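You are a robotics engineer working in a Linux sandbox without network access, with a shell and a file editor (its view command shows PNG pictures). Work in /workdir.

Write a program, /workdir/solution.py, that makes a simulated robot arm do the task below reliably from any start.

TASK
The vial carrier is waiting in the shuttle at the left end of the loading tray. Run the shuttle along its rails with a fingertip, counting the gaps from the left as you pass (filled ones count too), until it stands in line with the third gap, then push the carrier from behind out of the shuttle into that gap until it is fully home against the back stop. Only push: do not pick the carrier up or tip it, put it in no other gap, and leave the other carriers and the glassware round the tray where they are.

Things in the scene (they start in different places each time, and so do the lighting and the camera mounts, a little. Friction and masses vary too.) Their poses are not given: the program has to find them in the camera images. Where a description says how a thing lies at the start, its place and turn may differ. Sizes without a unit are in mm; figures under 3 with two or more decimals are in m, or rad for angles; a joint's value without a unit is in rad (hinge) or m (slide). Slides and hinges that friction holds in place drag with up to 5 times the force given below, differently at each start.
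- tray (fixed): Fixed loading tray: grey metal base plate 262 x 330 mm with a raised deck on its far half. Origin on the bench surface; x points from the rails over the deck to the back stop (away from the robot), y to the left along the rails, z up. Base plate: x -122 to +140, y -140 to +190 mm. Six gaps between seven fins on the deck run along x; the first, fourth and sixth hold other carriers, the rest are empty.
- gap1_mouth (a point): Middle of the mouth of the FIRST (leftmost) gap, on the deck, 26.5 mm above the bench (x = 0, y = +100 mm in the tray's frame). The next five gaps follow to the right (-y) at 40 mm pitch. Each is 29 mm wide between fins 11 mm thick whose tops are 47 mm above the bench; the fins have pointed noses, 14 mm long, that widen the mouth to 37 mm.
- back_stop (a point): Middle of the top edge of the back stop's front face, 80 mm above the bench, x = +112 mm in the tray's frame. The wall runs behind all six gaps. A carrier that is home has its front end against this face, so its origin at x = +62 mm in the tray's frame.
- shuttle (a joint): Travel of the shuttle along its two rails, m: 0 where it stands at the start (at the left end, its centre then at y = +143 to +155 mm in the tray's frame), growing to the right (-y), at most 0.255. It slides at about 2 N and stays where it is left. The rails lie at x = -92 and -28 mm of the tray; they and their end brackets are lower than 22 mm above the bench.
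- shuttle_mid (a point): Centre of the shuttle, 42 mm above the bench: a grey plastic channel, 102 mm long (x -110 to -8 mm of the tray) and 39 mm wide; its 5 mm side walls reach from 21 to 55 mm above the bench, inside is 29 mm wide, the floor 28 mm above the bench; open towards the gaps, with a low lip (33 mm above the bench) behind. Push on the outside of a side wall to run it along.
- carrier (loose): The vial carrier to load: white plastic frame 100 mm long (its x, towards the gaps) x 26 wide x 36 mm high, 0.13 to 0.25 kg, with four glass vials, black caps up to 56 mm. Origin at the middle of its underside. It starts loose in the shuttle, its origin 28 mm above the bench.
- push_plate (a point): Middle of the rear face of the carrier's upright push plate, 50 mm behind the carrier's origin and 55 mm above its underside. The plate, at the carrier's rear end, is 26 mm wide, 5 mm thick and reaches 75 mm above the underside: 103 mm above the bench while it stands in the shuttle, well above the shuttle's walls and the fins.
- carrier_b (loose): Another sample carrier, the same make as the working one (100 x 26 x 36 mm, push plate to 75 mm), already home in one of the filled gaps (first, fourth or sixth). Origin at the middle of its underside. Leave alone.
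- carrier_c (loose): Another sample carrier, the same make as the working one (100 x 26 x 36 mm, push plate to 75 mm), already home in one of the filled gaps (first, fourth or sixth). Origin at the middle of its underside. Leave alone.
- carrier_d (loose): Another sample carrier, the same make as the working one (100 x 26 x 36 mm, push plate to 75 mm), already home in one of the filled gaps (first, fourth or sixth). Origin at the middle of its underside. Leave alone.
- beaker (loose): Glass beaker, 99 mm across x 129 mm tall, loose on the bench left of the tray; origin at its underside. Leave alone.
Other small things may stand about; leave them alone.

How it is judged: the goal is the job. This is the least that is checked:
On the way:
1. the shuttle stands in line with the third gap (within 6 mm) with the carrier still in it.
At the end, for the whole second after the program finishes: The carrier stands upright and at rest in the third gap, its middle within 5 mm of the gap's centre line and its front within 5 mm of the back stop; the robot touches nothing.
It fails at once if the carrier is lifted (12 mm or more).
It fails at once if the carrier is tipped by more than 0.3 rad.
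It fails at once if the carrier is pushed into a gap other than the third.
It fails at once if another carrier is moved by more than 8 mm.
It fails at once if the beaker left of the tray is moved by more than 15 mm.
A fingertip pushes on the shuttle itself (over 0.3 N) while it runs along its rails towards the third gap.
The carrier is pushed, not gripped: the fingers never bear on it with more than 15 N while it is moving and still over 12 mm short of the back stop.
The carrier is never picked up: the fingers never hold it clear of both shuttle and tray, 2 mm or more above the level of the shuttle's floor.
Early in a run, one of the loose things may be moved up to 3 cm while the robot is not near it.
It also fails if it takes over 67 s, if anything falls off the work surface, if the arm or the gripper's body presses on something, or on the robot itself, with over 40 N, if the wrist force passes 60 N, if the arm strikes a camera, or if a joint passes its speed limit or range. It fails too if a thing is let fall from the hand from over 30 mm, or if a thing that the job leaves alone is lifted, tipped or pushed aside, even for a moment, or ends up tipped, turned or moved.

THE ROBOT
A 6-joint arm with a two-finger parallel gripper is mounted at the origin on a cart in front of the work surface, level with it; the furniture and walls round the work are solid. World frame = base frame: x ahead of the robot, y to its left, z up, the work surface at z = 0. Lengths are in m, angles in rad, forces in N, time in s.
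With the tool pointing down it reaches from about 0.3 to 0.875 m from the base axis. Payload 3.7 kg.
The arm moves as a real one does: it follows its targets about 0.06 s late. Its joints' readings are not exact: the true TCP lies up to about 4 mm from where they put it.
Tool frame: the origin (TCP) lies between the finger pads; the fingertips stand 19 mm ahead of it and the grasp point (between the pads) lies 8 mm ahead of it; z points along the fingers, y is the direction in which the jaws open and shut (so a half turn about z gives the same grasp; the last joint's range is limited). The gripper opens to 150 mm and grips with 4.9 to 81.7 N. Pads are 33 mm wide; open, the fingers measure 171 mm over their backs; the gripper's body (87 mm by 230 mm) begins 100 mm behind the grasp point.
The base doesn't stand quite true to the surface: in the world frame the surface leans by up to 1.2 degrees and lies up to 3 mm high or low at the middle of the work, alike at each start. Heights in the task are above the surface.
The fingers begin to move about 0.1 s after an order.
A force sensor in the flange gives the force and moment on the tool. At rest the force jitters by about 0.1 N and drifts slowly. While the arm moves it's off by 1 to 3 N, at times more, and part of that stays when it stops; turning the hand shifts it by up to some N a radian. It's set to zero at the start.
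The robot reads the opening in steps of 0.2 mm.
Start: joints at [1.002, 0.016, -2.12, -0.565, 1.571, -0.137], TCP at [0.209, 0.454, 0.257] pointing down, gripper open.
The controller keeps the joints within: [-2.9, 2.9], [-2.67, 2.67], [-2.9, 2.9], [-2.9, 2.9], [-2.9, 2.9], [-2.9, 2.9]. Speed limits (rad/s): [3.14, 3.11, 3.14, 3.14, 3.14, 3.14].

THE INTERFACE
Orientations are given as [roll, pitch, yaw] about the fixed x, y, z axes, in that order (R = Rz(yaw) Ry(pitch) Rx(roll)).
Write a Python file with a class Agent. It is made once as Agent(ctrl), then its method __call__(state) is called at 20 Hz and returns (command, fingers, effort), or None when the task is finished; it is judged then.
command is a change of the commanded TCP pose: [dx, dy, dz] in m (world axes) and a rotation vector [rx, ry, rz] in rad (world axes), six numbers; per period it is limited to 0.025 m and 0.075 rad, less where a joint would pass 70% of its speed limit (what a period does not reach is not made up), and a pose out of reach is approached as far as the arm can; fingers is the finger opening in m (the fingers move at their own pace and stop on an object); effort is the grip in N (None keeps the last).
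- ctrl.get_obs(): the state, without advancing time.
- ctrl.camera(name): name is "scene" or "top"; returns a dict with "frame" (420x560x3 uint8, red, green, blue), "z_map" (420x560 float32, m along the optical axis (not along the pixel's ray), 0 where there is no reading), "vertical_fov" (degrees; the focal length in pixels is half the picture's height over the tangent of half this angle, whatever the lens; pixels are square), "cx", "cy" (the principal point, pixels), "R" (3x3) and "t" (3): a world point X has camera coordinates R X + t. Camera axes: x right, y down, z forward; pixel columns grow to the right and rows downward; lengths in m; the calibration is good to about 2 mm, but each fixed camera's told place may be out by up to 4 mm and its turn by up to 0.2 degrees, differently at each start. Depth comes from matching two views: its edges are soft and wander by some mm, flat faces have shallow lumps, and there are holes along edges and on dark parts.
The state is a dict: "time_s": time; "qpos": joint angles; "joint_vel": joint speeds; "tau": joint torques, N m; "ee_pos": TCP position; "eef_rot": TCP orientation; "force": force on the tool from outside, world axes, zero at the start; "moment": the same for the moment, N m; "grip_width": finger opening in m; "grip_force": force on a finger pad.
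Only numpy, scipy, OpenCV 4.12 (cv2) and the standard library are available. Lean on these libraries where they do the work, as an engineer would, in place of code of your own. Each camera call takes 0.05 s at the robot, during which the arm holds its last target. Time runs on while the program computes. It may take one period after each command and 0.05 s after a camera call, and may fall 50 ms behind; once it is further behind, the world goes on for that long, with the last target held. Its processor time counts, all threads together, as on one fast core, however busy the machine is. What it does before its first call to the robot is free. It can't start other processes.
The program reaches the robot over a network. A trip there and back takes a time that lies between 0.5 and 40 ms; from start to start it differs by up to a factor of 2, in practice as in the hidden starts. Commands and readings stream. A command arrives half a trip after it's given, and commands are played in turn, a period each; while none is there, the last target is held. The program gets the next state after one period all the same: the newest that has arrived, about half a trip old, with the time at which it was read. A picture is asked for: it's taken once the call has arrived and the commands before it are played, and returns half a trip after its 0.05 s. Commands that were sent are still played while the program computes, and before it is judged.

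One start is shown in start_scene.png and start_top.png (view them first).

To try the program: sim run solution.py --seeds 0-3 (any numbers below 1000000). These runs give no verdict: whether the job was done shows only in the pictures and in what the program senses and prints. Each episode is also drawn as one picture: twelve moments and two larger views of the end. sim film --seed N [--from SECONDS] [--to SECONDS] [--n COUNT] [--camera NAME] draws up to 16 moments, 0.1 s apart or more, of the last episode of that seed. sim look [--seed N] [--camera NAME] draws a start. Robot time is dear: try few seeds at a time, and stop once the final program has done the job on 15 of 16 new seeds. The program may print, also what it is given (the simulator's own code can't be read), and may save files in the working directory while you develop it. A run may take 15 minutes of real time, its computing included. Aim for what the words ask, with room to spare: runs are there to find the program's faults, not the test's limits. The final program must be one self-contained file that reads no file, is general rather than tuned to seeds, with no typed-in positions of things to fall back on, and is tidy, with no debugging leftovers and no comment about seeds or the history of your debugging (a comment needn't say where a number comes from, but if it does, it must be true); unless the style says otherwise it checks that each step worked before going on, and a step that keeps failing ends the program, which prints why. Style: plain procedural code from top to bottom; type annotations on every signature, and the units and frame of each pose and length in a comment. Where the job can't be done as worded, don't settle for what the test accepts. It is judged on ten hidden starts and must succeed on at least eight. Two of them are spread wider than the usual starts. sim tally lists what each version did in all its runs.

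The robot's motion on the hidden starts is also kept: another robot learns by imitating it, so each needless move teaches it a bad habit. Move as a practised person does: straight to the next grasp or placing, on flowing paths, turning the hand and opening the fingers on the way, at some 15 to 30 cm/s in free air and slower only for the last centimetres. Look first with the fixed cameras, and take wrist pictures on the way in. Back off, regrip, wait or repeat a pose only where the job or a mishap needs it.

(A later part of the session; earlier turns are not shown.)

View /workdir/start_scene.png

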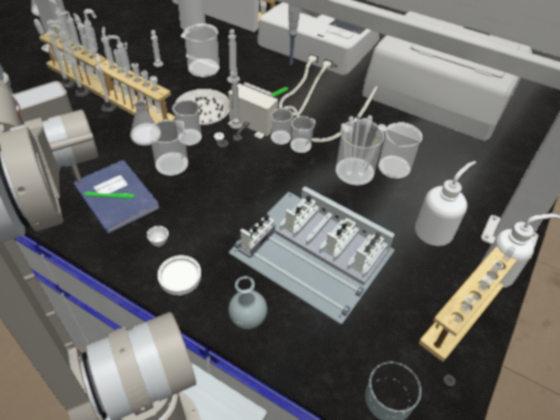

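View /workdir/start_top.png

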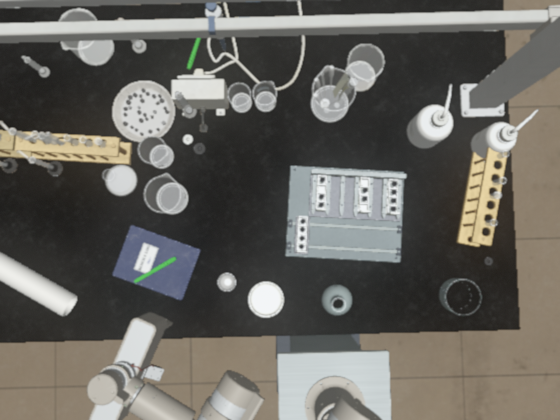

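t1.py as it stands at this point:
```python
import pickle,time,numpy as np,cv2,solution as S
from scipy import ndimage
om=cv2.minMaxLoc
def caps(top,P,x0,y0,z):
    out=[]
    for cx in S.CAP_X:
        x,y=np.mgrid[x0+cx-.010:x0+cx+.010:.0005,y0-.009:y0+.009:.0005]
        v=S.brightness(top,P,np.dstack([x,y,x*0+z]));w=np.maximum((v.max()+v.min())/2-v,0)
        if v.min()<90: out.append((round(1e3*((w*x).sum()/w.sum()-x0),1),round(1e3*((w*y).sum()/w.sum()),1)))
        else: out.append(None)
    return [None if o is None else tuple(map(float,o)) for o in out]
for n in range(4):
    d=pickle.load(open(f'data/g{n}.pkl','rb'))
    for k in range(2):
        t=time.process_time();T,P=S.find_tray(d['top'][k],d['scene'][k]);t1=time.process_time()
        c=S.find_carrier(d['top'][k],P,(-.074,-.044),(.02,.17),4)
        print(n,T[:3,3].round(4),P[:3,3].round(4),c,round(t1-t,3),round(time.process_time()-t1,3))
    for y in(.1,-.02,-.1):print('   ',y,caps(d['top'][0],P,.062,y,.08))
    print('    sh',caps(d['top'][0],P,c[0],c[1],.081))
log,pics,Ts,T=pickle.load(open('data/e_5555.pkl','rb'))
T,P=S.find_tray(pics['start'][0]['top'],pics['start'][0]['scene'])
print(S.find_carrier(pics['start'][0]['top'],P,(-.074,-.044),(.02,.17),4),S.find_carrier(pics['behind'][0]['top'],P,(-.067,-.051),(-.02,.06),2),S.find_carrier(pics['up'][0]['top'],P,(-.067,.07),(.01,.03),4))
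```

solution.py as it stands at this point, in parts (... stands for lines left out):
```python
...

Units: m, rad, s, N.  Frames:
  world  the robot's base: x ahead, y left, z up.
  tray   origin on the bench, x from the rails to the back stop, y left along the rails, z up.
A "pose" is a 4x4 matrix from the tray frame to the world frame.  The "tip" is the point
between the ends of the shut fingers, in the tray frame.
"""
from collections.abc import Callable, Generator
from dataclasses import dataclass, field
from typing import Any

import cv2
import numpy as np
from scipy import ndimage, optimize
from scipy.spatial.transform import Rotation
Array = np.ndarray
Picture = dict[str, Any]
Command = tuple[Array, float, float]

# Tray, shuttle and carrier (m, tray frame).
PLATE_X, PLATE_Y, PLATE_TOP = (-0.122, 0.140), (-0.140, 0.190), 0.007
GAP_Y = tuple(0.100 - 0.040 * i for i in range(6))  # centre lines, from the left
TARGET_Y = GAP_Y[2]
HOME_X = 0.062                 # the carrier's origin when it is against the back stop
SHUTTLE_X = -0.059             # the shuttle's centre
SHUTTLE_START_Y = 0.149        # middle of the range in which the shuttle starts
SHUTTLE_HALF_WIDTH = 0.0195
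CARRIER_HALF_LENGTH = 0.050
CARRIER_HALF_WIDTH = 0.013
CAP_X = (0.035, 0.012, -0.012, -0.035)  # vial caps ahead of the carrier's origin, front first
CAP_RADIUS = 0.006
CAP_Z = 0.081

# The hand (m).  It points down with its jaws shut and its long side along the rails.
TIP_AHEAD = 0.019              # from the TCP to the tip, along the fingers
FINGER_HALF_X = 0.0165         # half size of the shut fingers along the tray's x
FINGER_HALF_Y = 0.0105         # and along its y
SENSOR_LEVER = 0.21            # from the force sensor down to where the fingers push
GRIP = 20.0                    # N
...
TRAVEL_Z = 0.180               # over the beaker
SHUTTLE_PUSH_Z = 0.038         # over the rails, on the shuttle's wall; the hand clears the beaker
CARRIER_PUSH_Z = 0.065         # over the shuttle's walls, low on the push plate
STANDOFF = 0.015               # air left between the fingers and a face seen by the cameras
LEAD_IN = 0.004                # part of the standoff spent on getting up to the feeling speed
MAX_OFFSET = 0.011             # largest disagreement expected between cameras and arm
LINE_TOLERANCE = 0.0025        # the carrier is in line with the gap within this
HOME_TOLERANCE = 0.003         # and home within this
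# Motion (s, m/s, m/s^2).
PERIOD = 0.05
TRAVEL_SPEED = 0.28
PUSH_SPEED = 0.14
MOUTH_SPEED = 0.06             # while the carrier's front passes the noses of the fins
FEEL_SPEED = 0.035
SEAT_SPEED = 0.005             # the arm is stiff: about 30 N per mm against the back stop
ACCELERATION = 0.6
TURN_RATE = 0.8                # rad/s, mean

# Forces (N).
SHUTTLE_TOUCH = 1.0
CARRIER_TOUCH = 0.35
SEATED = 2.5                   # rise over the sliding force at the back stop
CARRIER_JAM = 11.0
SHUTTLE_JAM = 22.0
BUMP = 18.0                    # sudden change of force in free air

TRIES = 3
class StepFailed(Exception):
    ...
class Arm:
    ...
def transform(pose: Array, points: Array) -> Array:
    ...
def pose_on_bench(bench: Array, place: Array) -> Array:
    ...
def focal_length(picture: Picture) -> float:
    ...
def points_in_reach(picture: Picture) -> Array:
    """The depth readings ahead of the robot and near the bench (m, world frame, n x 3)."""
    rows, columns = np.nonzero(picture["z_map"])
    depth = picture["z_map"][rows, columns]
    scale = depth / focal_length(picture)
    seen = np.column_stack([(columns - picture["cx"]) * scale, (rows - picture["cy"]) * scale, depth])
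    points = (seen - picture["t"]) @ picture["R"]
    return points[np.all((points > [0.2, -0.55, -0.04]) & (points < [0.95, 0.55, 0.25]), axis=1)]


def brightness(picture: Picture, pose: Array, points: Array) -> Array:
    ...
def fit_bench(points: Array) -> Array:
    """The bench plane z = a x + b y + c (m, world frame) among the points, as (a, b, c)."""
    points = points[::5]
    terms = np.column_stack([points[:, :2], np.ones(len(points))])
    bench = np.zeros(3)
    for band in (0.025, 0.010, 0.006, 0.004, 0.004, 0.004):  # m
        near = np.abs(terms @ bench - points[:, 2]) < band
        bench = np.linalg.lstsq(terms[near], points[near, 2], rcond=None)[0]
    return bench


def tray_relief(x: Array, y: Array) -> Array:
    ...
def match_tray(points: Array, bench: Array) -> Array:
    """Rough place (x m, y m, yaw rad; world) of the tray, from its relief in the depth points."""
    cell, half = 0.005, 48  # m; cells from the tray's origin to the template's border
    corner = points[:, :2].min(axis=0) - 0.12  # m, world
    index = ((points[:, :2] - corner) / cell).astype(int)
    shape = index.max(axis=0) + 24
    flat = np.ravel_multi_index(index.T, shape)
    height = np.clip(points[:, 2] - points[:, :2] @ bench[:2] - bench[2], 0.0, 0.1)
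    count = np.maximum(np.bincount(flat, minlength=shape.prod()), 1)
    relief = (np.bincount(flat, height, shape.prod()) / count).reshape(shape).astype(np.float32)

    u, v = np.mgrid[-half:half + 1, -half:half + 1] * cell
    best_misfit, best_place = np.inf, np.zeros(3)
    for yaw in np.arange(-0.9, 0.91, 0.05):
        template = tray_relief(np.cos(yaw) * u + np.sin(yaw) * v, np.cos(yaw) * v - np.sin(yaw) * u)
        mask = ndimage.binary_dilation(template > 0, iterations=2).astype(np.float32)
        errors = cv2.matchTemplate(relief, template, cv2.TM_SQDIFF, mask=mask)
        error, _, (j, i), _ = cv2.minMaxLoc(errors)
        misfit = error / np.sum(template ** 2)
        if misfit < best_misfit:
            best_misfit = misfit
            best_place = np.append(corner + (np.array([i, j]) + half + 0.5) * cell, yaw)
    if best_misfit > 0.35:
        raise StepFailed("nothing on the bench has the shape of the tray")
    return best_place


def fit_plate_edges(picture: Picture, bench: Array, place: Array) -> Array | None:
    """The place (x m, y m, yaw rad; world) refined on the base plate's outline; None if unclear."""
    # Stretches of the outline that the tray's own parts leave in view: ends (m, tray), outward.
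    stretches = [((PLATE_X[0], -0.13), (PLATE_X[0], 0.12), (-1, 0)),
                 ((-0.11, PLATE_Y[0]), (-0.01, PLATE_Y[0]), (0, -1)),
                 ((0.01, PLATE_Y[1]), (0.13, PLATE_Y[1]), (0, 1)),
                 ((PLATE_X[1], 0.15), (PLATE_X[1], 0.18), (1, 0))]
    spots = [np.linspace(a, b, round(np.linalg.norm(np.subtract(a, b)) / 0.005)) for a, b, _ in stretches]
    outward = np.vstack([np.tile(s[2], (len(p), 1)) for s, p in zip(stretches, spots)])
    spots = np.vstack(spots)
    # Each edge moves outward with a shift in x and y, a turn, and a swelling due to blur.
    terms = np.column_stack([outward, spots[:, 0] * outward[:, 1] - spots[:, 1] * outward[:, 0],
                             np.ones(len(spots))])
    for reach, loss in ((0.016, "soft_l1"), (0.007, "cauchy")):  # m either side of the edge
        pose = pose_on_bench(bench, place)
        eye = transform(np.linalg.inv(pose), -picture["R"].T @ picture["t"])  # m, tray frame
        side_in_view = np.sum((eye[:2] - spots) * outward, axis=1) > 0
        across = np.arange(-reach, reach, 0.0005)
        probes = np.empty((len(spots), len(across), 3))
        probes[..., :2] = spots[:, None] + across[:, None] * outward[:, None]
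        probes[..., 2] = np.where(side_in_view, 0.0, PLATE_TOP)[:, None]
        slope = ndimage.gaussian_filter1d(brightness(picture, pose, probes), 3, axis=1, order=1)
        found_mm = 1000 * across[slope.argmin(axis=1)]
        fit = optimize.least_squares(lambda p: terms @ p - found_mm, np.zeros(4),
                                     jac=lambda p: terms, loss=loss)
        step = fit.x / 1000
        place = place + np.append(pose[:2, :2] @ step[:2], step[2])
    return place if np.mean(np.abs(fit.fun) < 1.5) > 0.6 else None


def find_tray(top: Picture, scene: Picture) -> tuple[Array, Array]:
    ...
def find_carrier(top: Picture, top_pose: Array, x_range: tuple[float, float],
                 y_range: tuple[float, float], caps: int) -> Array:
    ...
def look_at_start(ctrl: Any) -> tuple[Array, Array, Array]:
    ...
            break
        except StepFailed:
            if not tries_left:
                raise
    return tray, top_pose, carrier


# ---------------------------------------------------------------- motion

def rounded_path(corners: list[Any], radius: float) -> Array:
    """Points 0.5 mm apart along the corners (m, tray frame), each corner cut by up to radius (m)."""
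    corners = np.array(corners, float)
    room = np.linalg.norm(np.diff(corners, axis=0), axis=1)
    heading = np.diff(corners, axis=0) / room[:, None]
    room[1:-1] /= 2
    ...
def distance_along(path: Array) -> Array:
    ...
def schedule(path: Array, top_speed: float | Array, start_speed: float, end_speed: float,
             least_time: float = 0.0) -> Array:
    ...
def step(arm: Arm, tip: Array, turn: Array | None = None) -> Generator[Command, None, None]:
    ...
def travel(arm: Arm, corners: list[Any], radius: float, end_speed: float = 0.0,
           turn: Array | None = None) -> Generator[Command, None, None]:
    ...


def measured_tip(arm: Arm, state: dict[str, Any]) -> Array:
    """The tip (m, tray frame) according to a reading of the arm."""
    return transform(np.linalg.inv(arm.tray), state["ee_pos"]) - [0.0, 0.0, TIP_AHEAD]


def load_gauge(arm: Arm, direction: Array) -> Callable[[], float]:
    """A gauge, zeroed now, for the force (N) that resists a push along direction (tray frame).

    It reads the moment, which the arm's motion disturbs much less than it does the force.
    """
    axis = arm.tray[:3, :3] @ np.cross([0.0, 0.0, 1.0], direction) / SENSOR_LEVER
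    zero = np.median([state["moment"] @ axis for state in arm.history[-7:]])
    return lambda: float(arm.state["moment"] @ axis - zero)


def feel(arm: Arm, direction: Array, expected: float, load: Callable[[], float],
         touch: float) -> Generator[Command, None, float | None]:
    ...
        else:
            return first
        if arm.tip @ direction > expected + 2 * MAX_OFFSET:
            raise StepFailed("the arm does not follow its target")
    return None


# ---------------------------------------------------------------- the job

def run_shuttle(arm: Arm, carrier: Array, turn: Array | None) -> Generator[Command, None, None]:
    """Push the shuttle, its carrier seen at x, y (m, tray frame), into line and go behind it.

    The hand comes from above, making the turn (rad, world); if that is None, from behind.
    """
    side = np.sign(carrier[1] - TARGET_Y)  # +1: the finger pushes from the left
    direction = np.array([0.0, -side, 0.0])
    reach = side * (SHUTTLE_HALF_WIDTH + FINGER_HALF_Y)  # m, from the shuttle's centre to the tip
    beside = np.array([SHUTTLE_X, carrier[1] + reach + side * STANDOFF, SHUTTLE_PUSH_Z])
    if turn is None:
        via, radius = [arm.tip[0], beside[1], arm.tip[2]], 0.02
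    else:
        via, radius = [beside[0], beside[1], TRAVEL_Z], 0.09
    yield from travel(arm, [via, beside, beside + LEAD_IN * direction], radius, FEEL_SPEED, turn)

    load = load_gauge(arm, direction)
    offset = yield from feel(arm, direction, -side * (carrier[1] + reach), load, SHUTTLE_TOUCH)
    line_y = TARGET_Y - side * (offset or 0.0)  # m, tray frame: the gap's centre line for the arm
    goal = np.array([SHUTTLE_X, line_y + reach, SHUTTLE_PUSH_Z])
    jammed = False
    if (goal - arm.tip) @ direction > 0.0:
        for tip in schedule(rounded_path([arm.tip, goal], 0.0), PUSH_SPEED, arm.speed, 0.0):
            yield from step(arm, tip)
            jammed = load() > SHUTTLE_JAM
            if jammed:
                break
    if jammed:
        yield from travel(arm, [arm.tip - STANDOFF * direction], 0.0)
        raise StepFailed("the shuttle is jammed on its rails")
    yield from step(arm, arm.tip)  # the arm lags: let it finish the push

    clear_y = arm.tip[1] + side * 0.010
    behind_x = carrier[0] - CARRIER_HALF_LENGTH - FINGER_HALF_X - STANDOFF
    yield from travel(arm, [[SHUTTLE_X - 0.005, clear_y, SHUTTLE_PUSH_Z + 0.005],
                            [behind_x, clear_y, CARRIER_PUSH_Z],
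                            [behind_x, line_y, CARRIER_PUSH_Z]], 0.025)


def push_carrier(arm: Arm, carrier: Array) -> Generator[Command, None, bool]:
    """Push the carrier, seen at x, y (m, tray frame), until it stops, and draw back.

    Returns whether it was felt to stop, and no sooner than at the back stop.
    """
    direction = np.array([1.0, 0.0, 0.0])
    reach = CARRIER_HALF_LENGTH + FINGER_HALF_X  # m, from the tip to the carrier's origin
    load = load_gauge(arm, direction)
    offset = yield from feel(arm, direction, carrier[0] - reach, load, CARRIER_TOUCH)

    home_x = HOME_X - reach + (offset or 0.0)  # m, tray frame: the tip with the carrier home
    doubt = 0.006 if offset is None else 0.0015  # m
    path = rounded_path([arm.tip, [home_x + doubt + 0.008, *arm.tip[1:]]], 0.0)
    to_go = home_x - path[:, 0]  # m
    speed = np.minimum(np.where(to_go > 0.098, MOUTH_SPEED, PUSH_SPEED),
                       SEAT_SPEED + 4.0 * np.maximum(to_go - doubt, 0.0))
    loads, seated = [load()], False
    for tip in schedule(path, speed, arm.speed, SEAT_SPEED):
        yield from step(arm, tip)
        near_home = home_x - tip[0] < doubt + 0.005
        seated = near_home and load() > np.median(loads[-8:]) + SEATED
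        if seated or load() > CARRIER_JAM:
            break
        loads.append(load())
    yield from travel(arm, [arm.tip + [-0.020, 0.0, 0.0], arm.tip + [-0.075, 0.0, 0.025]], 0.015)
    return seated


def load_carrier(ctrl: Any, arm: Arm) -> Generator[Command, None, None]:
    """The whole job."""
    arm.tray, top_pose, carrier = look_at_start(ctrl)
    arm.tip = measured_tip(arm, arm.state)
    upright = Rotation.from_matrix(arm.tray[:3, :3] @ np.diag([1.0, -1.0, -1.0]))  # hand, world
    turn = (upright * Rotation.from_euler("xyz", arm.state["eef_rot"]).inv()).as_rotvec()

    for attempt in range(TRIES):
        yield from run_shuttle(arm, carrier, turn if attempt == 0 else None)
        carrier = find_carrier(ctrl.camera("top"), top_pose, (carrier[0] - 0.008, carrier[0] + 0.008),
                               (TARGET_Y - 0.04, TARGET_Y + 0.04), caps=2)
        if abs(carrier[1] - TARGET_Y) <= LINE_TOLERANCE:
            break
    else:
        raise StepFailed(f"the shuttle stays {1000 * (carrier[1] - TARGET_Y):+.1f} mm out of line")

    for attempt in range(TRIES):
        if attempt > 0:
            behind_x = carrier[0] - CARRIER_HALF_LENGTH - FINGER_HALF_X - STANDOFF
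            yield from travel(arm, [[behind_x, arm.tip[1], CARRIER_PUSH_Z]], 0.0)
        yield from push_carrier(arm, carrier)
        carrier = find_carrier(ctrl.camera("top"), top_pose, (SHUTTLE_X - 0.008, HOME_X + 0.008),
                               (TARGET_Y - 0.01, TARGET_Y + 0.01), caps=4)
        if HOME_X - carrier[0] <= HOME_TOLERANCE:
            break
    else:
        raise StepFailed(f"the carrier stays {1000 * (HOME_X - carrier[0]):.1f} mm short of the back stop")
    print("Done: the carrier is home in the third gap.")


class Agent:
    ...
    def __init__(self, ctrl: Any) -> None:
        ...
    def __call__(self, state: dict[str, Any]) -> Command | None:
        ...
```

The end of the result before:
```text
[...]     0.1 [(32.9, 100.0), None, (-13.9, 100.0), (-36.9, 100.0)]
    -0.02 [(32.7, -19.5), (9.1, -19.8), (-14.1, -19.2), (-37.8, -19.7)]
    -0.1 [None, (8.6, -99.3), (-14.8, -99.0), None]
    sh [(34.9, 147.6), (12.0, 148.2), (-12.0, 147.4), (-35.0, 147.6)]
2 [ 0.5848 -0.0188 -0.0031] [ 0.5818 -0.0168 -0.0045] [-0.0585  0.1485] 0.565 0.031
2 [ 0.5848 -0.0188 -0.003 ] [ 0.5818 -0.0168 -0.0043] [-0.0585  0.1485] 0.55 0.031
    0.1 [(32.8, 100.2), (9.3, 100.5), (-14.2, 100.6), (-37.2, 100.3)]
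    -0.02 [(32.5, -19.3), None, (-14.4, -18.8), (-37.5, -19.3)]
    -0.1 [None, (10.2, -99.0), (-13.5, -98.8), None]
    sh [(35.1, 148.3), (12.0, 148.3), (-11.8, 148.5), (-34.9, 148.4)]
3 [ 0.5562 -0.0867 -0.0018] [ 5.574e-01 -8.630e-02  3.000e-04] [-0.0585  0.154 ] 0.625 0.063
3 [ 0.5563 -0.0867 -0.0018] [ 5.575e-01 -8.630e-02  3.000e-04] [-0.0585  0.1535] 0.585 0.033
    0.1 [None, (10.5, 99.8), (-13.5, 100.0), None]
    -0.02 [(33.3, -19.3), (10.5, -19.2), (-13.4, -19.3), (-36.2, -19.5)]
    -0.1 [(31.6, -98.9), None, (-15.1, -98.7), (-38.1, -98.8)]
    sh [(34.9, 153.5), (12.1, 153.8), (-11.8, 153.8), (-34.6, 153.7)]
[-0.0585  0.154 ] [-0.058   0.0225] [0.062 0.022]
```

```bash
cd /workdir; python3 - <<'E'
s=open('solution.py').read()
s=s.replace("""cell, half = 0.005, 48  #""","""cell, half = 0.007, 35  #""")
s=s.replace("shape = index.max(axis=0) + 24","shape = index.max(axis=0) + 18")
s=s.replace("""        mask = ndimage.binary_dilation(template > 0, iterations=2).astype(np.float32)
""","""        mask = cv2.dilate(np.float32(template > 0), np.ones((3, 3)))
""")
s=s.replace("""    rows, columns = np.nonzero(picture["z_map"])
    depth = picture["z_map"][rows, columns]
""","""    rows, columns = np.nonzero(picture["z_map"])
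    rows, columns = rows[::2], columns[::2]
    depth = picture["z_map"][rows, columns]
""")
s=s.replace("points = points[::5]","points = points[::4]")
s=s.replace("TRIES = 3\n","TRIES = 3\n\ncv2.setNumThreads(1)\n")
s=s.replace("    Returns whether it was felt to stop, and no sooner than at the back stop.","    Returns whether it was felt to stop.")
s=s.replace("""    loads, seated = [load()], False""","""    loads, stopped = [load()], False""")
s=s.replace("""        seated = near_home and load() > np.median(loads[-8:]) + SEATED
        if seated or load() > CARRIER_JAM:
""","""        stopped = load() > CARRIER_JAM or (near_home and load() > np.median(loads[-8:]) + SEATED)
        if stopped:
""").replace("return seated","return stopped")
s=s.replace("        yield from push_carrier(arm, carrier)","        stopped = yield from push_carrier(arm, carrier)").replace("if HOME_X - carrier[0] <= HOME_TOLERANCE","if stopped and HOME_X - carrier[0] <= HOME_TOLERANCE")
open('solution.py','w').write(s)
E
cat > t2.py <<'E'
import pickle,cProfile,time,solution as S
d=pickle.load(open('data/g3.pkl','rb'))
t=time.process_time()
cProfile.run("S.find_tray(d['top'][0],d['scene'][0])",sort='cumtime');print(time.process_time()-t)
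E
python3 t2.py | (head -22; tail -1); python3 t1.py | grep -v '^   '
```

```text
         9786 function calls (9730 primitive calls) in 0.164 seconds

   Ordered by: cumulative time

   ncalls  tottime  percall  cumtime  percall filename:lineno(function)
        1    0.000    0.000    0.164    0.164 {built-in method builtins.exec}
        1    0.000    0.000    0.164    0.164 <string>:1(<module>)
        1    0.001    0.001    0.164    0.164 solution.py:220(find_tray)
        1    0.005    0.005    0.107    0.107 solution.py:163(match_tray)
       37    0.092    0.002    0.092    0.002 {matchTemplate}
        2    0.016    0.008    0.028    0.014 solution.py:120(points_in_reach)
        2    0.001    0.001    0.019    0.009 solution.py:190(fit_plate_edges)
        4    0.000    0.000    0.012    0.003 _util.py:684(inner)
        4    0.000    0.000    0.011    0.003 least_squares.py:266(least_squares)
        4    0.000    0.000    0.009    0.002 trf.py:113(trf)
        4    0.001    0.000    0.009    0.002 trf.py:415(trf_no_bounds)
        2    0.004    0.002    0.008    0.004 solution.py:139(fit_bench)
       15    0.000    0.000    0.006    0.000 fromnumeric.py:51(_wrapfunc)
        2    0.000    0.000    0.006    0.003 fromnumeric.py:2018(nonzero)
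        2    0.006    0.003    0.006    0.003 {method 'nonzero' of 'numpy.ndarray' objects}
      296    0.006    0.000    0.006    0.000 {method 'reduce' of 'numpy.ufunc' objects}
       37    0.004    0.000    0.004    0.000 solution.py:150(tray_relief)
0.17075020600000002
0 [ 0.5654  0.     -0.0023] [ 0.5656 -0.0025  0.0015] [-0.0585  0.151 ] 0.118 0.008
0 [ 0.5653  0.     -0.0022] [ 0.5656 -0.0025  0.0014] [-0.0585  0.151 ] 0.108 0.009
1 [5.628e-01 4.370e-02 2.000e-04] [0.5608 0.0414 0.0023] [-0.058   0.1475] 0.106 0.009
1 [5.627e-01 4.360e-02 1.000e-04] [0.5609 0.0413 0.0022] [-0.058   0.1475] 0.105 0.008
2 [ 0.5848 -0.0187 -0.0031] [ 0.5818 -0.0167 -0.0044] [-0.0585  0.1485] 0.104 0.006
2 [ 0.5848 -0.0188 -0.003 ] [ 0.5818 -0.0168 -0.0044] [-0.0585  0.1485] 0.103 0.007
3 [ 0.5562 -0.0867 -0.0018] [ 5.574e-01 -8.630e-02  2.000e-04] [-0.0585  0.154 ] 0.11 0.008
3 [ 0.5563 -0.0867 -0.0019] [ 5.574e-01 -8.630e-02  2.000e-04] [-0.0585  0.1535] 0.105 0.009
[-0.0585  0.154 ] [-0.0585  0.0225] [0.062 0.022]
```

```bash
cd /workdir; cat > wrap_tail.py <<'E'

# ---- development logging
import pickle as _pk
_EV=[];_PICS=[]
_fc=find_carrier
def find_carrier(top,*a,**k):
    _PICS.append((top,a))
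    r=_fc(top,*a,**k);_EV.append(f'carrier {(r*1e3).round(1)}');return r
_feel=feel
def feel(*a):
    r=yield from _feel(*a);_EV.append(f'feel {None if r is None else round(r*1e3,1)}');return r
_A=Agent
class Agent(_A):
    def __init__(s,ctrl): super().__init__(ctrl);s.log=[]
    def __call__(s,st):
        r=super().__call__(st);s.log.append((st,s.arm.tip.copy(),r))
        if r is None:
            T=s.arm.tray;n=f'{int(T[0,3]*1e4)}_{int(T[1,3]*1e4)}'
            print(n,'yaw',round(np.arctan2(T[1,0],T[0,0]),2),' | '.join(_EV))
            _pk.dump((s.log,T,_PICS),open(f'/workdir/data/r_{n}.pkl','wb'))
        return r
E
cat solution.py wrap_tail.py > trial.py; sim run trial.py --seeds 1-2
```

```text
seed 1: ran (10.18 s, 0.12 s of it while the program computed)
  peaks (forces smoothed over 0.04 s; joint_speed as a share of its limit): {'wrist_N': 9.27, 'joint_speed': 0.33}
  printed:
    Done: the carrier is home in the third gap.
    5847_-187 yaw 0.18 carrier [-58.5 148.5] | feel 3.5 | carrier [-58.5  20.5] | feel -1.6 | carrier [62.  21.5]
seed 2: ran (10.89 s, 0.07 s of it while the program computed)
  peaks (forces smoothed over 0.04 s; joint_speed as a share of its limit): {'wrist_N': 10.95, 'joint_speed': 0.28}
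  printed:
    Done: the carrier is home in the third gap.
    5652_0 yaw -0.16 carrier [-58.5 151. ] | feel 5.0 | carrier [-58.5  20. ] | feel None | carrier [62.  20.5]
seed 1 drawn, picture: /workdir/pics/film_8_1.png
seed 2 drawn, picture: /workdir/pics/film_8_2.png
2 run
```

View /workdir/pics/film_8_2.png

```bash
cd /workdir; cat > show.py <<'E'
import pickle,sys,numpy as np
log,T,_=pickle.load(open(f'data/r_{sys.argv[1]}.pkl','rb'));Ti=np.linalg.inv(T)
a,b=float(sys.argv[2]),float(sys.argv[3]);m0=None
for s,tip,r in log:
    if a<=s['time_s']<=b:
        m=s['moment']@T[:3,:3]/.21;f=s['force']@T[:3,:3]
        if m0 is None:m0=m;f0=f
        e=(Ti@np.r_[s['ee_pos'],1])[:3]-[0,0,.019]
        print(f"{s['time_s']:.2f} cmd %.1f %.1f %.1f ee %.1f %.1f %.1f"%(*tip*1e3,*e*1e3),'v %3.0f'%(0 if r is None else np.linalg.norm(r[0][:3])*2e4),'L %.2f %.2f'%tuple((m-m0)[:2]),'Fz %.1f'%(f-f0)[2])
E
python3 show.py 5652_0 2.3 11
```

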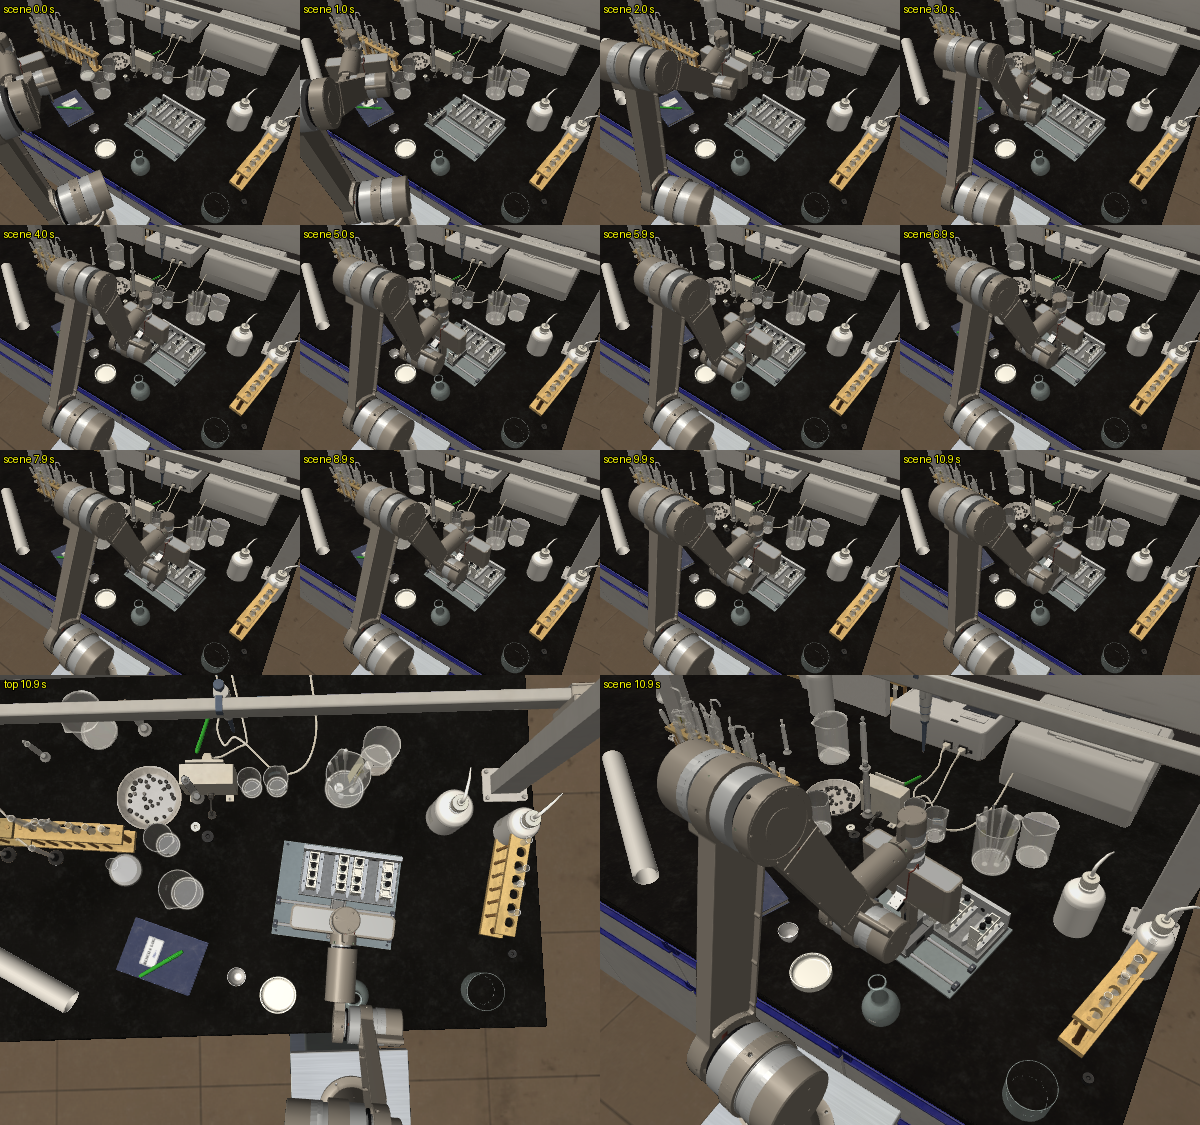

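```text
2.33 cmd -59.0 196.0 61.3 ee -58.2 194.7 82.8 v 183 L 0.00 0.00 Fz 0.0
2.38 cmd -59.0 196.0 53.7 ee -58.8 194.4 71.0 v 152 L -0.01 0.07 Fz 0.4
2.43 cmd -59.0 196.0 47.6 ee -59.0 194.3 61.4 v 122 L 0.02 0.02 Fz 0.5
2.48 cmd -59.0 196.0 43.1 ee -59.0 194.3 53.6 v  91 L 0.09 -0.02 Fz 0.5
2.53 cmd -59.0 195.7 40.0 ee -58.9 194.3 47.4 v  61 L 0.05 -0.02 Fz 0.8
2.58 cmd -59.0 194.2 38.5 ee -58.8 194.3 42.9 v  43 L 0.12 -0.04 Fz 0.9
2.63 cmd -59.0 192.0 38.0 ee -58.8 194.3 39.9 v  46 L 0.11 -0.06 Fz 0.9
2.68 cmd -59.0 190.2 38.0 ee -58.9 193.9 38.6 v  35 L 0.25 0.01 Fz 1.1
2.73 cmd -59.0 188.5 38.0 ee -58.9 192.5 38.4 v  35 L 0.19 -0.07 Fz 1.0
2.78 cmd -59.0 186.8 38.0 ee -59.0 190.7 38.4 v  35 L -0.06 0.03 Fz 0.4
2.83 cmd -59.0 185.0 38.0 ee -58.9 188.9 38.6 v  35 L 0.05 -0.01 Fz 0.6
2.88 cmd -59.0 183.2 38.0 ee -58.7 187.2 39.0 v  35 L -0.04 -0.01 Fz 0.8
2.93 cmd -59.0 181.5 38.0 ee -58.6 185.5 39.1 v  35 L 0.07 -0.06 Fz 0.5
2.98 cmd -59.0 179.8 38.0 ee -58.6 183.8 39.2 v  35 L 0.04 0.01 Fz 0.9
3.03 cmd -59.0 178.0 38.0 ee -58.6 182.0 39.1 v  35 L 0.03 -0.01 Fz 1.3
3.08 cmd -59.0 176.2 38.0 ee -58.7 180.2 39.0 v  35 L 0.07 0.04 Fz 1.1
3.13 cmd -59.0 174.5 38.0 ee -58.7 178.4 38.9 v  35 L -0.05 0.07 Fz 1.3
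3.18 cmd -59.0 172.8 38.0 ee -58.7 176.7 38.9 v  35 L 0.02 -0.03 Fz 1.4
3.23 cmd -59.0 171.0 38.0 ee -58.8 175.3 38.9 v  35 L 2.68 -1.16 Fz -0.3
3.28 cmd -59.0 168.6 38.0 ee -58.8 173.7 38.9 v  49 L 2.34 -0.59 Fz 0.3
3.33 cmd -59.0 164.7 38.0 ee -58.8 171.9 38.9 v  78 L 2.42 -0.28 Fz 0.9
3.38 cmd -59.0 159.3 38.0 ee -58.8 169.5 38.9 v 107 L 2.85 -0.03 Fz 0.9
3.43 cmd -59.0 152.6 38.0 ee -58.8 165.9 38.9 v 133 L 3.28 0.12 Fz 0.8
3.48 cmd -59.0 145.8 38.0 ee -58.8 160.7 38.9 v 138 L 3.42 0.14 Fz 1.3
3.53 cmd -59.0 138.9 38.0 ee -58.8 154.0 38.9 v 138 L 3.20 -0.16 Fz 1.8
3.58 cmd -59.0 132.0 38.0 ee -58.9 146.7 38.9 v 138 L 2.88 -0.12 Fz 2.6
3.63 cmd -59.0 125.1 38.0 ee -58.8 139.4 38.9 v 138 L 2.88 0.52 Fz 2.7
3.68 cmd -59.0 118.2 38.0 ee -58.9 132.2 38.9 v 138 L 2.72 1.41 Fz 4.1
3.73 cmd -59.0 111.3 38.0 ee -58.9 125.1 38.9 v 138 L 2.76 1.35 Fz 3.2
3.78 cmd -59.0 104.4 38.0 ee -58.9 118.2 38.8 v 138 L 2.77 1.40 Fz 3.7
3.83 cmd -59.0 97.5 38.0 ee -58.8 111.3 38.8 v 138 L 2.77 1.39 Fz 3.8
3.88 cmd -59.0 90.7 38.0 ee -58.8 104.4 38.8 v 138 L 2.77 1.40 Fz 3.8
3.93 cmd -59.0 83.8 38.0 ee -58.8 97.6 38.7 v 138 L 2.77 1.46 Fz 3.5
3.98 cmd -59.0 76.9 38.0 ee -58.8 90.7 38.7 v 138 L 2.86 1.45 Fz 2.9
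4.03 cmd -59.0 70.0 38.0 ee -58.8 83.8 38.7 v 138 L 2.89 1.48 Fz 2.4
4.08 cmd -59.0 63.1 38.0 ee -58.8 77.0 38.7 v 138 L 2.88 1.49 Fz 2.9
4.13 cmd -59.0 56.6 38.0 ee -58.9 70.1 38.7 v 130 L 2.78 1.56 Fz 3.1
4.18 cmd -59.0 51.5 38.0 ee -58.9 63.2 38.7 v 102 L 2.71 1.43 Fz 3.7
4.23 cmd -59.0 47.9 38.0 ee -58.9 56.7 38.6 v  73 L 2.22 1.12 Fz 3.2
4.28 cmd -59.0 45.8 38.0 ee -58.9 51.3 38.6 v  43 L 1.93 1.01 Fz 3.0
4.33 cmd -59.0 45.0 38.0 ee -58.9 47.5 38.6 v  15 L 1.65 1.03 Fz 2.3
4.38 cmd -59.0 45.0 38.0 ee -58.8 45.3 38.6 v   0 L 1.50 1.10 Fz 2.6
4.43 cmd -59.3 45.7 38.3 ee -58.8 44.5 38.6 v  16 L 1.47 1.21 Fz 2.5
4.48 cmd -60.4 47.5 39.3 ee -58.8 44.6 38.6 v  47 L 0.38 0.47 Fz 1.4
4.53 cmd -62.7 50.2 40.9 ee -58.8 45.2 39.0 v  78 L -0.34 -0.16 Fz 1.4
4.58 cmd -66.6 53.0 43.0 ee -59.5 46.9 40.0 v 105 L -0.18 -0.25 Fz 1.2
4.63 cmd -71.5 54.6 45.0 ee -61.7 49.7 41.5 v 111 L -0.02 -0.35 Fz 1.2
4.68 cmd -77.7 55.0 47.0 ee -65.4 52.7 43.7 v 129 L 0.20 -0.33 Fz 1.8
4.73 cmd -85.3 55.0 49.2 ee -70.8 54.9 45.8 v 159 L 0.39 -0.12 Fz 2.0
4.78 cmd -94.4 55.0 51.8 ee -77.3 55.8 47.8 v 190 L 0.29 -0.26 Fz 0.8
4.83 cmd -104.7 55.0 54.8 ee -85.1 55.9 50.0 v 215 L 0.19 -0.35 Fz 1.1
4.88 cmd -114.0 55.0 57.5 ee -94.3 55.7 52.4 v 193 L 0.07 -0.24 Fz 1.5
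4.93 cmd -121.7 54.6 59.7 ee -104.6 55.5 55.1 v 161 L 0.04 0.04 Fz 0.5
4.98 cmd -127.8 52.9 61.5 ee -114.5 55.4 57.8 v 131 L 0.12 0.35 Fz -1.0
5.03 cmd -132.5 50.2 62.8 ee -122.8 55.0 60.3 v 111 L 0.26 0.44 Fz -0.1
5.08 cmd -135.9 46.3 63.8 ee -129.1 53.8 62.4 v 106 L 0.27 0.34 Fz -0.0
5.13 cmd -138.4 41.2 64.5 ee -133.8 51.6 63.9 v 114 L 0.43 0.32 Fz 0.9
5.18 cmd -139.8 34.6 64.9 ee -137.0 47.9 65.0 v 137 L 0.42 0.24 Fz 0.4
5.23 cmd -140.0 27.5 65.0 ee -139.0 42.8 65.7 v 141 L 0.39 0.20 Fz 0.7
5.28 cmd -140.0 22.1 65.0 ee -140.1 36.1 66.0 v 110 L 0.19 0.28 Fz 1.4
5.33 cmd -140.0 18.1 65.0 ee -140.4 28.9 66.0 v  78 L -0.24 0.03 Fz 0.4
5.38 cmd -140.0 15.8 65.0 ee -140.2 22.6 65.7 v  47 L -0.30 0.03 Fz 0.0
5.43 cmd -140.0 15.0 65.0 ee -139.9 18.0 65.6 v  16 L -0.42 -0.00 Fz 1.3
5.48 cmd -138.4 15.0 65.0 ee -139.6 15.4 65.6 v  31 L -0.42 -0.12 Fz 0.9
5.58 cmd -136.7 15.0 65.0 ee -139.5 14.6 65.7 v  35 L -0.02 0.29 Fz 1.0
5.63 cmd -134.9 15.0 65.0 ee -138.4 14.8 66.0 v  35 L 0.07 0.16 Fz 1.3
5.68 cmd -133.2 15.0 65.0 ee -136.6 15.0 66.2 v  35 L 0.04 0.08 Fz 0.9
5.73 cmd -131.4 15.0 65.0 ee -134.5 15.2 66.4 v  35 L 0.08 -0.04 Fz 1.4
5.78 cmd -129.7 15.0 65.0 ee -132.4 15.3 66.4 v  35 L -0.01 -0.02 Fz 1.9
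5.83 cmd -127.9 15.0 65.0 ee -130.7 15.5 66.3 v  35 L 0.04 -0.06 Fz 1.5
5.88 cmd -126.2 15.0 65.0 ee -129.1 15.6 66.2 v  35 L 0.07 -0.03 Fz 1.2
5.93 cmd -124.4 15.0 65.0 ee -127.5 15.7 66.0 v  35 L -0.02 -0.06 Fz 0.9
5.98 cmd -122.7 15.0 65.0 ee -125.9 15.8 65.9 v  35 L 0.04 0.61 Fz 1.7
6.03 cmd -120.9 15.0 65.0 ee -124.2 16.0 65.8 v  35 L 0.02 0.42 Fz 1.9
6.08 cmd -119.2 15.0 65.0 ee -122.5 16.0 65.8 v  35 L 0.01 0.42 Fz 1.4
6.13 cmd -117.4 15.0 65.0 ee -120.8 16.0 65.8 v  35 L -0.00 0.38 Fz 1.5
6.18 cmd -115.7 15.0 65.0 ee -119.0 15.9 65.8 v  35 L 0.08 0.46 Fz 1.5
6.23 cmd -113.9 15.0 65.0 ee -117.2 15.9 65.8 v  35 L 0.08 0.45 Fz 1.5
6.28 cmd -112.2 15.0 65.0 ee -115.5 15.8 65.7 v  35 L 0.20 0.47 Fz 1.2
6.33 cmd -109.7 15.0 65.0 ee -113.7 15.7 65.8 v  50 L 0.09 0.49 Fz 1.2
6.38 cmd -106.7 15.0 65.0 ee -111.9 15.7 65.7 v  60 L 0.12 0.55 Fz 1.1
6.43 cmd -103.7 15.0 65.0 ee -109.7 15.6 65.6 v  60 L 0.07 0.60 Fz 1.4
6.48 cmd -100.4 15.0 65.0 ee -106.8 15.6 65.6 v  67 L 0.09 0.40 Fz 1.2
6.53 cmd -95.6 15.0 65.0 ee -103.6 15.6 65.7 v  95 L 0.03 0.39 Fz 0.9
6.58 cmd -89.3 15.0 65.0 ee -100.1 15.5 65.6 v 125 L 0.03 0.73 Fz 0.9
6.63 cmd -82.3 15.0 65.0 ee -95.6 15.5 65.6 v 140 L 0.14 0.80 Fz 1.5
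6.68 cmd -75.3 15.0 65.0 ee -89.6 15.5 65.6 v 140 L 0.02 0.77 Fz 0.1
6.73 cmd -68.3 15.0 65.0 ee -82.5 15.5 65.7 v 140 L 0.09 0.52 Fz 0.5
6.78 cmd -61.3 15.0 65.0 ee -75.0 15.5 65.8 v 140 L 0.07 0.44 Fz 0.9
6.83 cmd -54.3 15.0 65.0 ee -67.8 15.5 65.9 v 140 L 0.08 0.69 Fz 1.3
6.88 cmd -47.3 15.0 65.0 ee -60.7 15.5 65.8 v 140 L -0.02 0.27 Fz 1.8
6.93 cmd -40.5 15.0 65.0 ee -53.8 15.5 65.8 v 136 L 0.07 0.25 Fz 1.8
6.98 cmd -34.9 15.0 65.0 ee -46.9 15.5 65.7 v 113 L 0.13 0.27 Fz 1.6
7.03 cmd -30.2 15.0 65.0 ee -40.1 15.5 65.8 v  93 L 0.07 0.02 Fz 0.9
7.08 cmd -26.4 15.0 65.0 ee -34.0 15.5 65.8 v  76 L 0.02 -0.05 Fz 1.2
7.13 cmd -23.3 15.0 65.0 ee -29.1 15.5 65.9 v  62 L 0.06 -0.09 Fz 1.3
7.18 cmd -20.8 15.0 65.0 ee -25.4 15.5 65.8 v  51 L -0.00 0.14 Fz 1.6
7.23 cmd -18.7 15.0 65.0 ee -22.6 15.4 65.7 v  42 L 0.07 0.80 Fz 2.0
7.28 cmd -17.0 15.0 65.0 ee -20.3 15.5 65.6 v  34 L 0.06 0.22 Fz 2.0
7.33 cmd -15.6 15.0 65.0 ee -18.4 15.5 65.6 v  28 L 0.05 0.17 Fz 0.6
7.38 cmd -14.4 15.0 65.0 ee -16.8 15.5 65.6 v  23 L 0.01 0.19 Fz 0.9
7.43 cmd -13.5 15.0 65.0 ee -15.5 15.5 65.6 v  19 L 0.07 0.23 Fz 1.2
7.48 cmd -12.7 15.0 65.0 ee -14.4 15.5 65.6 v  15 L 0.03 0.12 Fz 0.6
7.53 cmd -12.1 15.0 65.0 ee -13.5 15.5 65.7 v  13 L 0.06 0.20 Fz 1.0
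7.58 cmd -11.6 15.0 65.0 ee -12.7 15.5 65.7 v  10 L 0.02 0.14 Fz 1.1
7.63 cmd -11.2 15.0 65.0 ee -12.1 15.5 65.7 v   8 L 0.07 0.16 Fz 0.6
7.68 cmd -10.8 15.0 65.0 ee -11.5 15.5 65.7 v   7 L 0.06 0.17 Fz 0.7
7.73 cmd -10.5 15.0 65.0 ee -11.1 15.5 65.7 v   6 L 0.08 0.26 Fz 0.5
7.78 cmd -10.3 15.0 65.0 ee -10.7 15.5 65.7 v   5 L 0.04 0.24 Fz 0.5
7.83 cmd -10.0 15.0 65.0 ee -10.4 15.5 65.7 v   5 L 0.10 0.30 Fz 0.6
7.88 cmd -9.8 15.0 65.0 ee -10.2 15.5 65.7 v   5 L 0.03 0.21 Fz 0.6
7.93 cmd -9.5 15.0 65.0 ee -9.9 15.5 65.7 v   5 L 0.12 0.23 Fz 0.8
7.98 cmd -9.3 15.0 65.0 ee -9.6 15.5 65.7 v   5 L 0.09 0.23 Fz 0.8
8.03 cmd -9.0 15.0 65.0 ee -9.4 15.5 65.7 v   5 L 0.03 0.26 Fz 1.1
8.08 cmd -8.8 15.0 65.0 ee -9.1 15.5 65.7 v   5 L 0.00 0.31 Fz 1.2
8.13 cmd -8.5 15.0 65.0 ee -8.8 15.5 65.7 v   5 L 0.00 0.26 Fz 1.1
8.18 cmd -8.3 15.0 65.0 ee -8.6 15.5 65.7 v   5 L 0.04 0.27 Fz 1.0
8.23 cmd -8.0 15.0 65.0 ee -8.3 15.5 65.7 v   5 L 0.02 0.26 Fz 1.1
8.28 cmd -7.8 15.0 65.0 ee -8.0 15.5 65.7 v   5 L 0.01 0.21 Fz 0.9
8.33 cmd -7.5 15.0 65.0 ee -7.8 15.5 65.7 v   5 L 0.17 0.28 Fz 0.6
8.38 cmd -7.3 15.0 65.0 ee -7.5 15.5 65.7 v   5 L 0.04 0.18 Fz 1.1
8.43 cmd -7.0 15.0 65.0 ee -7.3 15.5 65.7 v   5 L 0.04 0.25 Fz 0.9
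8.48 cmd -6.8 15.0 65.0 ee -7.0 15.5 65.7 v   5 L 0.08 0.27 Fz 0.8
8.53 cmd -6.5 15.0 65.0 ee -6.8 15.5 65.7 v   5 L 0.03 0.30 Fz 1.0
8.58 cmd -6.3 15.0 65.0 ee -6.5 15.5 65.7 v   5 L 0.11 0.25 Fz 0.4
8.63 cmd -6.0 15.0 65.0 ee -6.3 15.5 65.7 v   5 L 0.02 0.27 Fz 0.8
8.68 cmd -5.8 15.0 65.0 ee -6.0 15.5 65.7 v   5 L 0.07 0.25 Fz 0.8
8.73 cmd -5.5 15.0 65.0 ee -5.8 15.5 65.7 v   5 L 0.14 1.10 Fz 0.6
8.78 cmd -6.2 15.0 65.0 ee -5.7 15.5 65.7 v  15 L 0.02 7.99 Fz 8.1
8.83 cmd -8.3 15.0 65.0 ee -5.7 15.5 65.7 v  42 L -0.03 8.83 Fz 9.7
8.88 cmd -11.9 15.0 65.0 ee -6.0 15.5 65.5 v  71 L -0.05 -0.19 Fz 0.6
8.93 cmd -16.9 15.0 65.3 ee -7.5 15.4 65.2 v  99 L 0.19 -0.45 Fz 0.6
8.98 cmd -23.2 15.0 66.2 ee -10.8 15.2 65.1 v 128 L 0.03 -0.45 Fz 1.3
9.03 cmd -30.8 15.0 68.0 ee -16.1 14.9 65.1 v 156 L 0.01 -0.28 Fz 0.3
9.08 cmd -39.4 15.0 71.3 ee -22.9 14.7 65.6 v 185 L 0.03 -0.26 Fz 0.2
9.13 cmd -48.8 15.0 75.6 ee -30.9 14.5 67.0 v 206 L 0.07 -0.28 Fz -0.7
9.18 cmd -57.2 15.0 79.4 ee -39.8 14.5 69.7 v 185 L 0.15 -0.19 Fz -0.9
9.23 cmd -64.3 15.0 82.6 ee -49.2 14.5 73.7 v 156 L -0.02 0.10 Fz -0.1
9.28 cmd -70.1 15.0 85.3 ee -57.7 14.6 78.2 v 128 L 0.06 0.27 Fz 0.9
9.33 cmd -74.7 15.0 87.4 ee -64.8 14.6 82.3 v  99 L 0.03 0.29 Fz 1.2
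9.38 cmd -77.9 15.0 88.8 ee -70.2 14.7 85.8 v  71 L 0.10 0.34 Fz 1.6
9.43 cmd -79.8 15.0 89.7 ee -74.4 14.8 88.4 v  42 L 0.05 0.28 Fz 2.0
9.48 cmd -80.5 15.0 90.0 ee -77.5 14.9 90.0 v  15 L 0.02 0.27 Fz 1.0
9.53 cmd -80.5 15.0 90.0 ee -79.4 15.1 90.9 v   0 L 0.08 0.23 Fz 1.2
```

```bash
cd /workdir; python3 - <<'E'
s=open('solution.py').read()
def rep(a,b):
    global s
    assert s.count(a)==1,a
    s=s.replace(a,b)
rep("import Callable, Generator","import Generator")
rep("CARRIER_HALF_WIDTH = 0.013\n","")
rep("CARRIER_TOUCH = 0.35","CARRIER_TOUCH = 0.25")
rep('''def fit_plate_edges(''','''def linear_misfit(unknowns: Array, terms: Array, values: Array) -> Array:
    """Residuals of terms @ unknowns = values."""
    return terms @ unknowns - values


def fit_plate_edges(''')
rep('''        fit = optimize.least_squares(lambda p: terms @ p - found_mm, np.zeros(4),
                                     jac=lambda p: terms, loss=loss)
        step = fit.x / 1000
        place = place + np.append(pose[:2, :2] @ step[:2], step[2])
''','''        fit = optimize.least_squares(linear_misfit, np.zeros(4), loss=loss, args=(terms, found_mm))
        place = place + np.append(pose[:2, :2] @ fit.x[:2], fit.x[2]) / 1000
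''')
rep('''# ---------------------------------------------------------------- motion
''','''def look_at_carrier(ctrl: Any, top_pose: Array, x_range: tuple[float, float],
                    y_range: tuple[float, float], caps: int) -> Array:
    """The carrier's origin (x, y; m, tray frame) by find_carrier, in a fresh picture."""
    for tries_left in reversed(range(TRIES)):
        try:
            carrier = find_carrier(ctrl.camera("top"), top_pose, x_range, y_range, caps)
            break
        except StepFailed:
            if not tries_left:
                raise
    return carrier


# ---------------------------------------------------------------- motion
''')
a=s.index("def load_gauge(");b=s.index("# ---------------------------------------------------------------- the job")
s=s[:a]+'''def resistance(arm: Arm, state: dict[str, Any], direction: Array) -> float:
    """Force (N, not zeroed) against a push along direction (tray frame) in a reading of the arm.

    It is taken from the moment, which the arm's motion disturbs much less than the force.
    """
    axis = arm.tray[:3, :3] @ np.cross([0.0, 0.0, 1.0], direction)
    return float(state["moment"] @ axis) / SENSOR_LEVER


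def recent_resistance(arm: Arm, direction: Array) -> float:
    """Median resistance (N) along direction (tray frame) over the last few periods."""
    return float(np.median([resistance(arm, state, direction) for state in arm.history[-7:]]))


def feeling_speed(push_length: float) -> float:
    """Speed (m/s) at which a touch is noticed well before a push of this length (m) is over."""
    return float(np.clip(push_length / 1.0, SEAT_SPEED, FEEL_SPEED))


def feel(arm: Arm, direction: Array, expected: float, top_speed: float,
         touch: float) -> Generator[Command, None, float | None]:
    """Advance along direction (tray frame; m/s) until the resistance steps up by touch (N).

    expected is the tip's distance along direction (m, tray frame) at which the cameras put the
    contact.  Returns how much farther (m) it was, or None if nothing was felt near there.
    The hand is still moving on return.
    """
    first = None  # m: offset of a rise that the next reading has to confirm
    while measured_tip(arm, arm.state) @ direction < expected + MAX_OFFSET:
        speed = min(arm.speed + ACCELERATION / 2 * PERIOD, top_speed)
        yield from step(arm, arm.tip + direction * speed * PERIOD)
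        between = (measured_tip(arm, arm.state) + measured_tip(arm, arm.history[-1])) / 2
        offset = float(between @ direction - expected)
        rise = resistance(arm, arm.state, direction) - recent_resistance(arm, direction)
        if rise < touch or offset < -MAX_OFFSET:
            first = None
        elif first is None:
            first = offset
        else:
            return first
        if arm.tip @ direction > expected + 2 * MAX_OFFSET:
            raise StepFailed("the arm does not follow its target")
    return None


'''+s[b:]
a=s.index("    yield from travel(arm, [via, beside");b=s.index("    yield from step(arm, arm.tip)  #")
s=s[:a]+'''    speed = feeling_speed(abs(carrier[1] - TARGET_Y))
    yield from travel(arm, [via, beside, beside + LEAD_IN * direction], radius, speed, turn)

    unloaded = recent_resistance(arm, direction)
    offset = yield from feel(arm, direction, -side * (carrier[1] + reach), speed, SHUTTLE_TOUCH)
    line_y = TARGET_Y - side * (offset or 0.0)  # m, tray frame: the gap's centre line for the arm
    goal = np.array([SHUTTLE_X, line_y + reach, SHUTTLE_PUSH_Z])  # m, tray frame
    if (goal - arm.tip) @ direction > 0.0:
        for tip in schedule(rounded_path([arm.tip, goal], 0.0), PUSH_SPEED, arm.speed, 0.0):
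            yield from step(arm, tip)
            if resistance(arm, arm.state, direction) > unloaded + SHUTTLE_JAM:
                yield from travel(arm, [arm.tip - 2 * STANDOFF * direction], 0.0)
                raise StepFailed("the shuttle is jammed on its rails")
'''+s[b:]
rep("SHUTTLE_PUSH_Z])\n    if turn is None:","SHUTTLE_PUSH_Z])  # m, tray\n    if turn is None:  # via: a corner of the path, radius: its rounding (m, tray frame)")
rep('''    clear_y = arm.tip[1] + side * 0.010
    behind_x = carrier[0] - CARRIER_HALF_LENGTH - FINGER_HALF_X - STANDOFF
''','''    clear_y = arm.tip[1] + side * 0.010  # m, tray frame: off the shuttle's wall
''')
rep('''[behind_x, clear_y, CARRIER_PUSH_Z],
                            [behind_x, line_y''','''[behind_x(carrier), clear_y, CARRIER_PUSH_Z],
                            [behind_x(carrier), line_y''')
rep('''def run_shuttle(''','''def behind_x(carrier: Array) -> float:
    """The tip's x (m, tray frame) from which to push a carrier at x, y (m, tray frame)."""
    return carrier[0] - CARRIER_HALF_LENGTH - FINGER_HALF_X - STANDOFF


def run_shuttle(''')
rep('''            behind_x = carrier[0] - CARRIER_HALF_LENGTH - FINGER_HALF_X - STANDOFF
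            yield from travel(arm, [[behind_x, arm.tip[1]''','''            yield from travel(arm, [[behind_x(carrier), arm.tip[1]''')
rep('''    load = load_gauge(arm, direction)
    offset = yield from feel(arm, direction, carrier[0] - reach, load, CARRIER_TOUCH)
''','''    unloaded = recent_resistance(arm, direction)
    offset = yield from feel(arm, direction, carrier[0] - reach, feeling_speed(HOME_X - carrier[0]),
                             CARRIER_TOUCH)
''')
a=s.index("    doubt = 0.006");b=s.index("    yield from travel(arm, [arm.tip + [-0.020")
s=s[:a]+'''    doubt = 0.006 if offset is None else 0.0015  # m: how far off home_x may be
    end_x = max(home_x + doubt, arm.tip[0]) + 0.008  # m, tray frame
    path = rounded_path([arm.tip, [end_x, *arm.tip[1:]]], 0.0)
    to_go = home_x - path[:, 0]  # m
    speed = np.minimum(np.where(to_go > GAP_DEPTH, MOUTH_SPEED, PUSH_SPEED),
                       SEAT_SPEED + SLOWING * np.maximum(to_go - doubt, 0.0))
    stopped = False
    for tip in schedule(path, speed, arm.speed, SEAT_SPEED):
        limit = unloaded + CARRIER_JAM
        if home_x - tip[0] < doubt + 0.005:
            limit = min(limit, recent_resistance(arm, direction) + SEATED)
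        stopped = resistance(arm, arm.state, direction) > limit
        if stopped:
            break
        yield from step(arm, tip)
'''+s[b:]
rep("HOME_X = 0.062 ","GAP_DEPTH = 0.098              # from the root of the fins' noses to the back stop\nHOME_X = 0.062 ")
rep("ACCELERATION = 0.6\n","SLOWING = 4.0                  # 1/s: speed allowed per distance left to the back stop\nACCELERATION = 0.6\n")
rep('''find_carrier(ctrl.camera("top"), top_pose, (carrier[0] - 0.008, carrier[0] + 0.008),
                               (TARGET''','''look_at_carrier(ctrl, top_pose, (carrier[0] - 0.008, carrier[0] + 0.008),
                                  (TARGET''')
rep('''find_carrier(ctrl.camera("top"), top_pose, (SHUTTLE_X - 0.008, HOME_X + 0.008),
                               (TARGET''','''look_at_carrier(ctrl, top_pose, (SHUTTLE_X - 0.008, HOME_X + 0.008),
                                  (TARGET''')
rep('''    return float(np.clip(push_length / 1.0, SEAT_SPEED, FEEL_SPEED))''','''    least_time = 1.0  # s
    return float(np.clip(push_length / least_time, SEAT_SPEED, FEEL_SPEED))''')
open('solution.py','w').write(s)
E
cat solution.py wrap_tail.py > trial.py; for s in 14 29 32; do sim run trial.py --seeds $s; done
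```

```text
seed 14: ran (15.99 s, 0.1 s of it while the program computed)
  peaks (forces smoothed over 0.04 s; joint_speed as a share of its limit): {'wrist_N': 10.6, 'joint_speed': 0.31}
  printed:
    Done: the carrier is home in the third gap.
    5697_669 yaw 0.15 carrier [-58.5 149.5] | feel 4.9 | carrier [-58.5  22.5] | feel 6.1 | carrier [-58.5  22. ] | feel -1.7 | carrier [61.5 22. ]
seed 14 drawn, picture: /workdir/pics/film_9_14.png
1 run
seed 29: ran (9.62 s, 0.05 s of it while the program computed)
  peaks (forces smoothed over 0.04 s; joint_speed as a share of its limit): {'wrist_N': 10.77, 'joint_speed': 0.34}
  printed:
    Done: the carrier is home in the third gap.
    4692_906 yaw -0.09 carrier [-59.5 143. ] | feel -0.6 | carrier [-59.5  22. ] | feel -1.8 | carrier [62.  21.5]
seed 29 drawn, picture: /workdir/pics/film_10_29.png
1 run
seed 32: ran (9.83 s)
  peaks (forces smoothed over 0.04 s; joint_speed as a share of its limit): {'wrist_N': 13.59, 'joint_speed': 0.3}
  printed:
    Done: the carrier is home in the third gap.
    5263_626 yaw -0.07 carrier [-58. 155.] | feel 4.6 | carrier [-58.   19.5] | feel 1.4 | carrier [62. 20.]
seed 32 drawn, picture: /workdir/pics/film_11_32.png
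1 run
```

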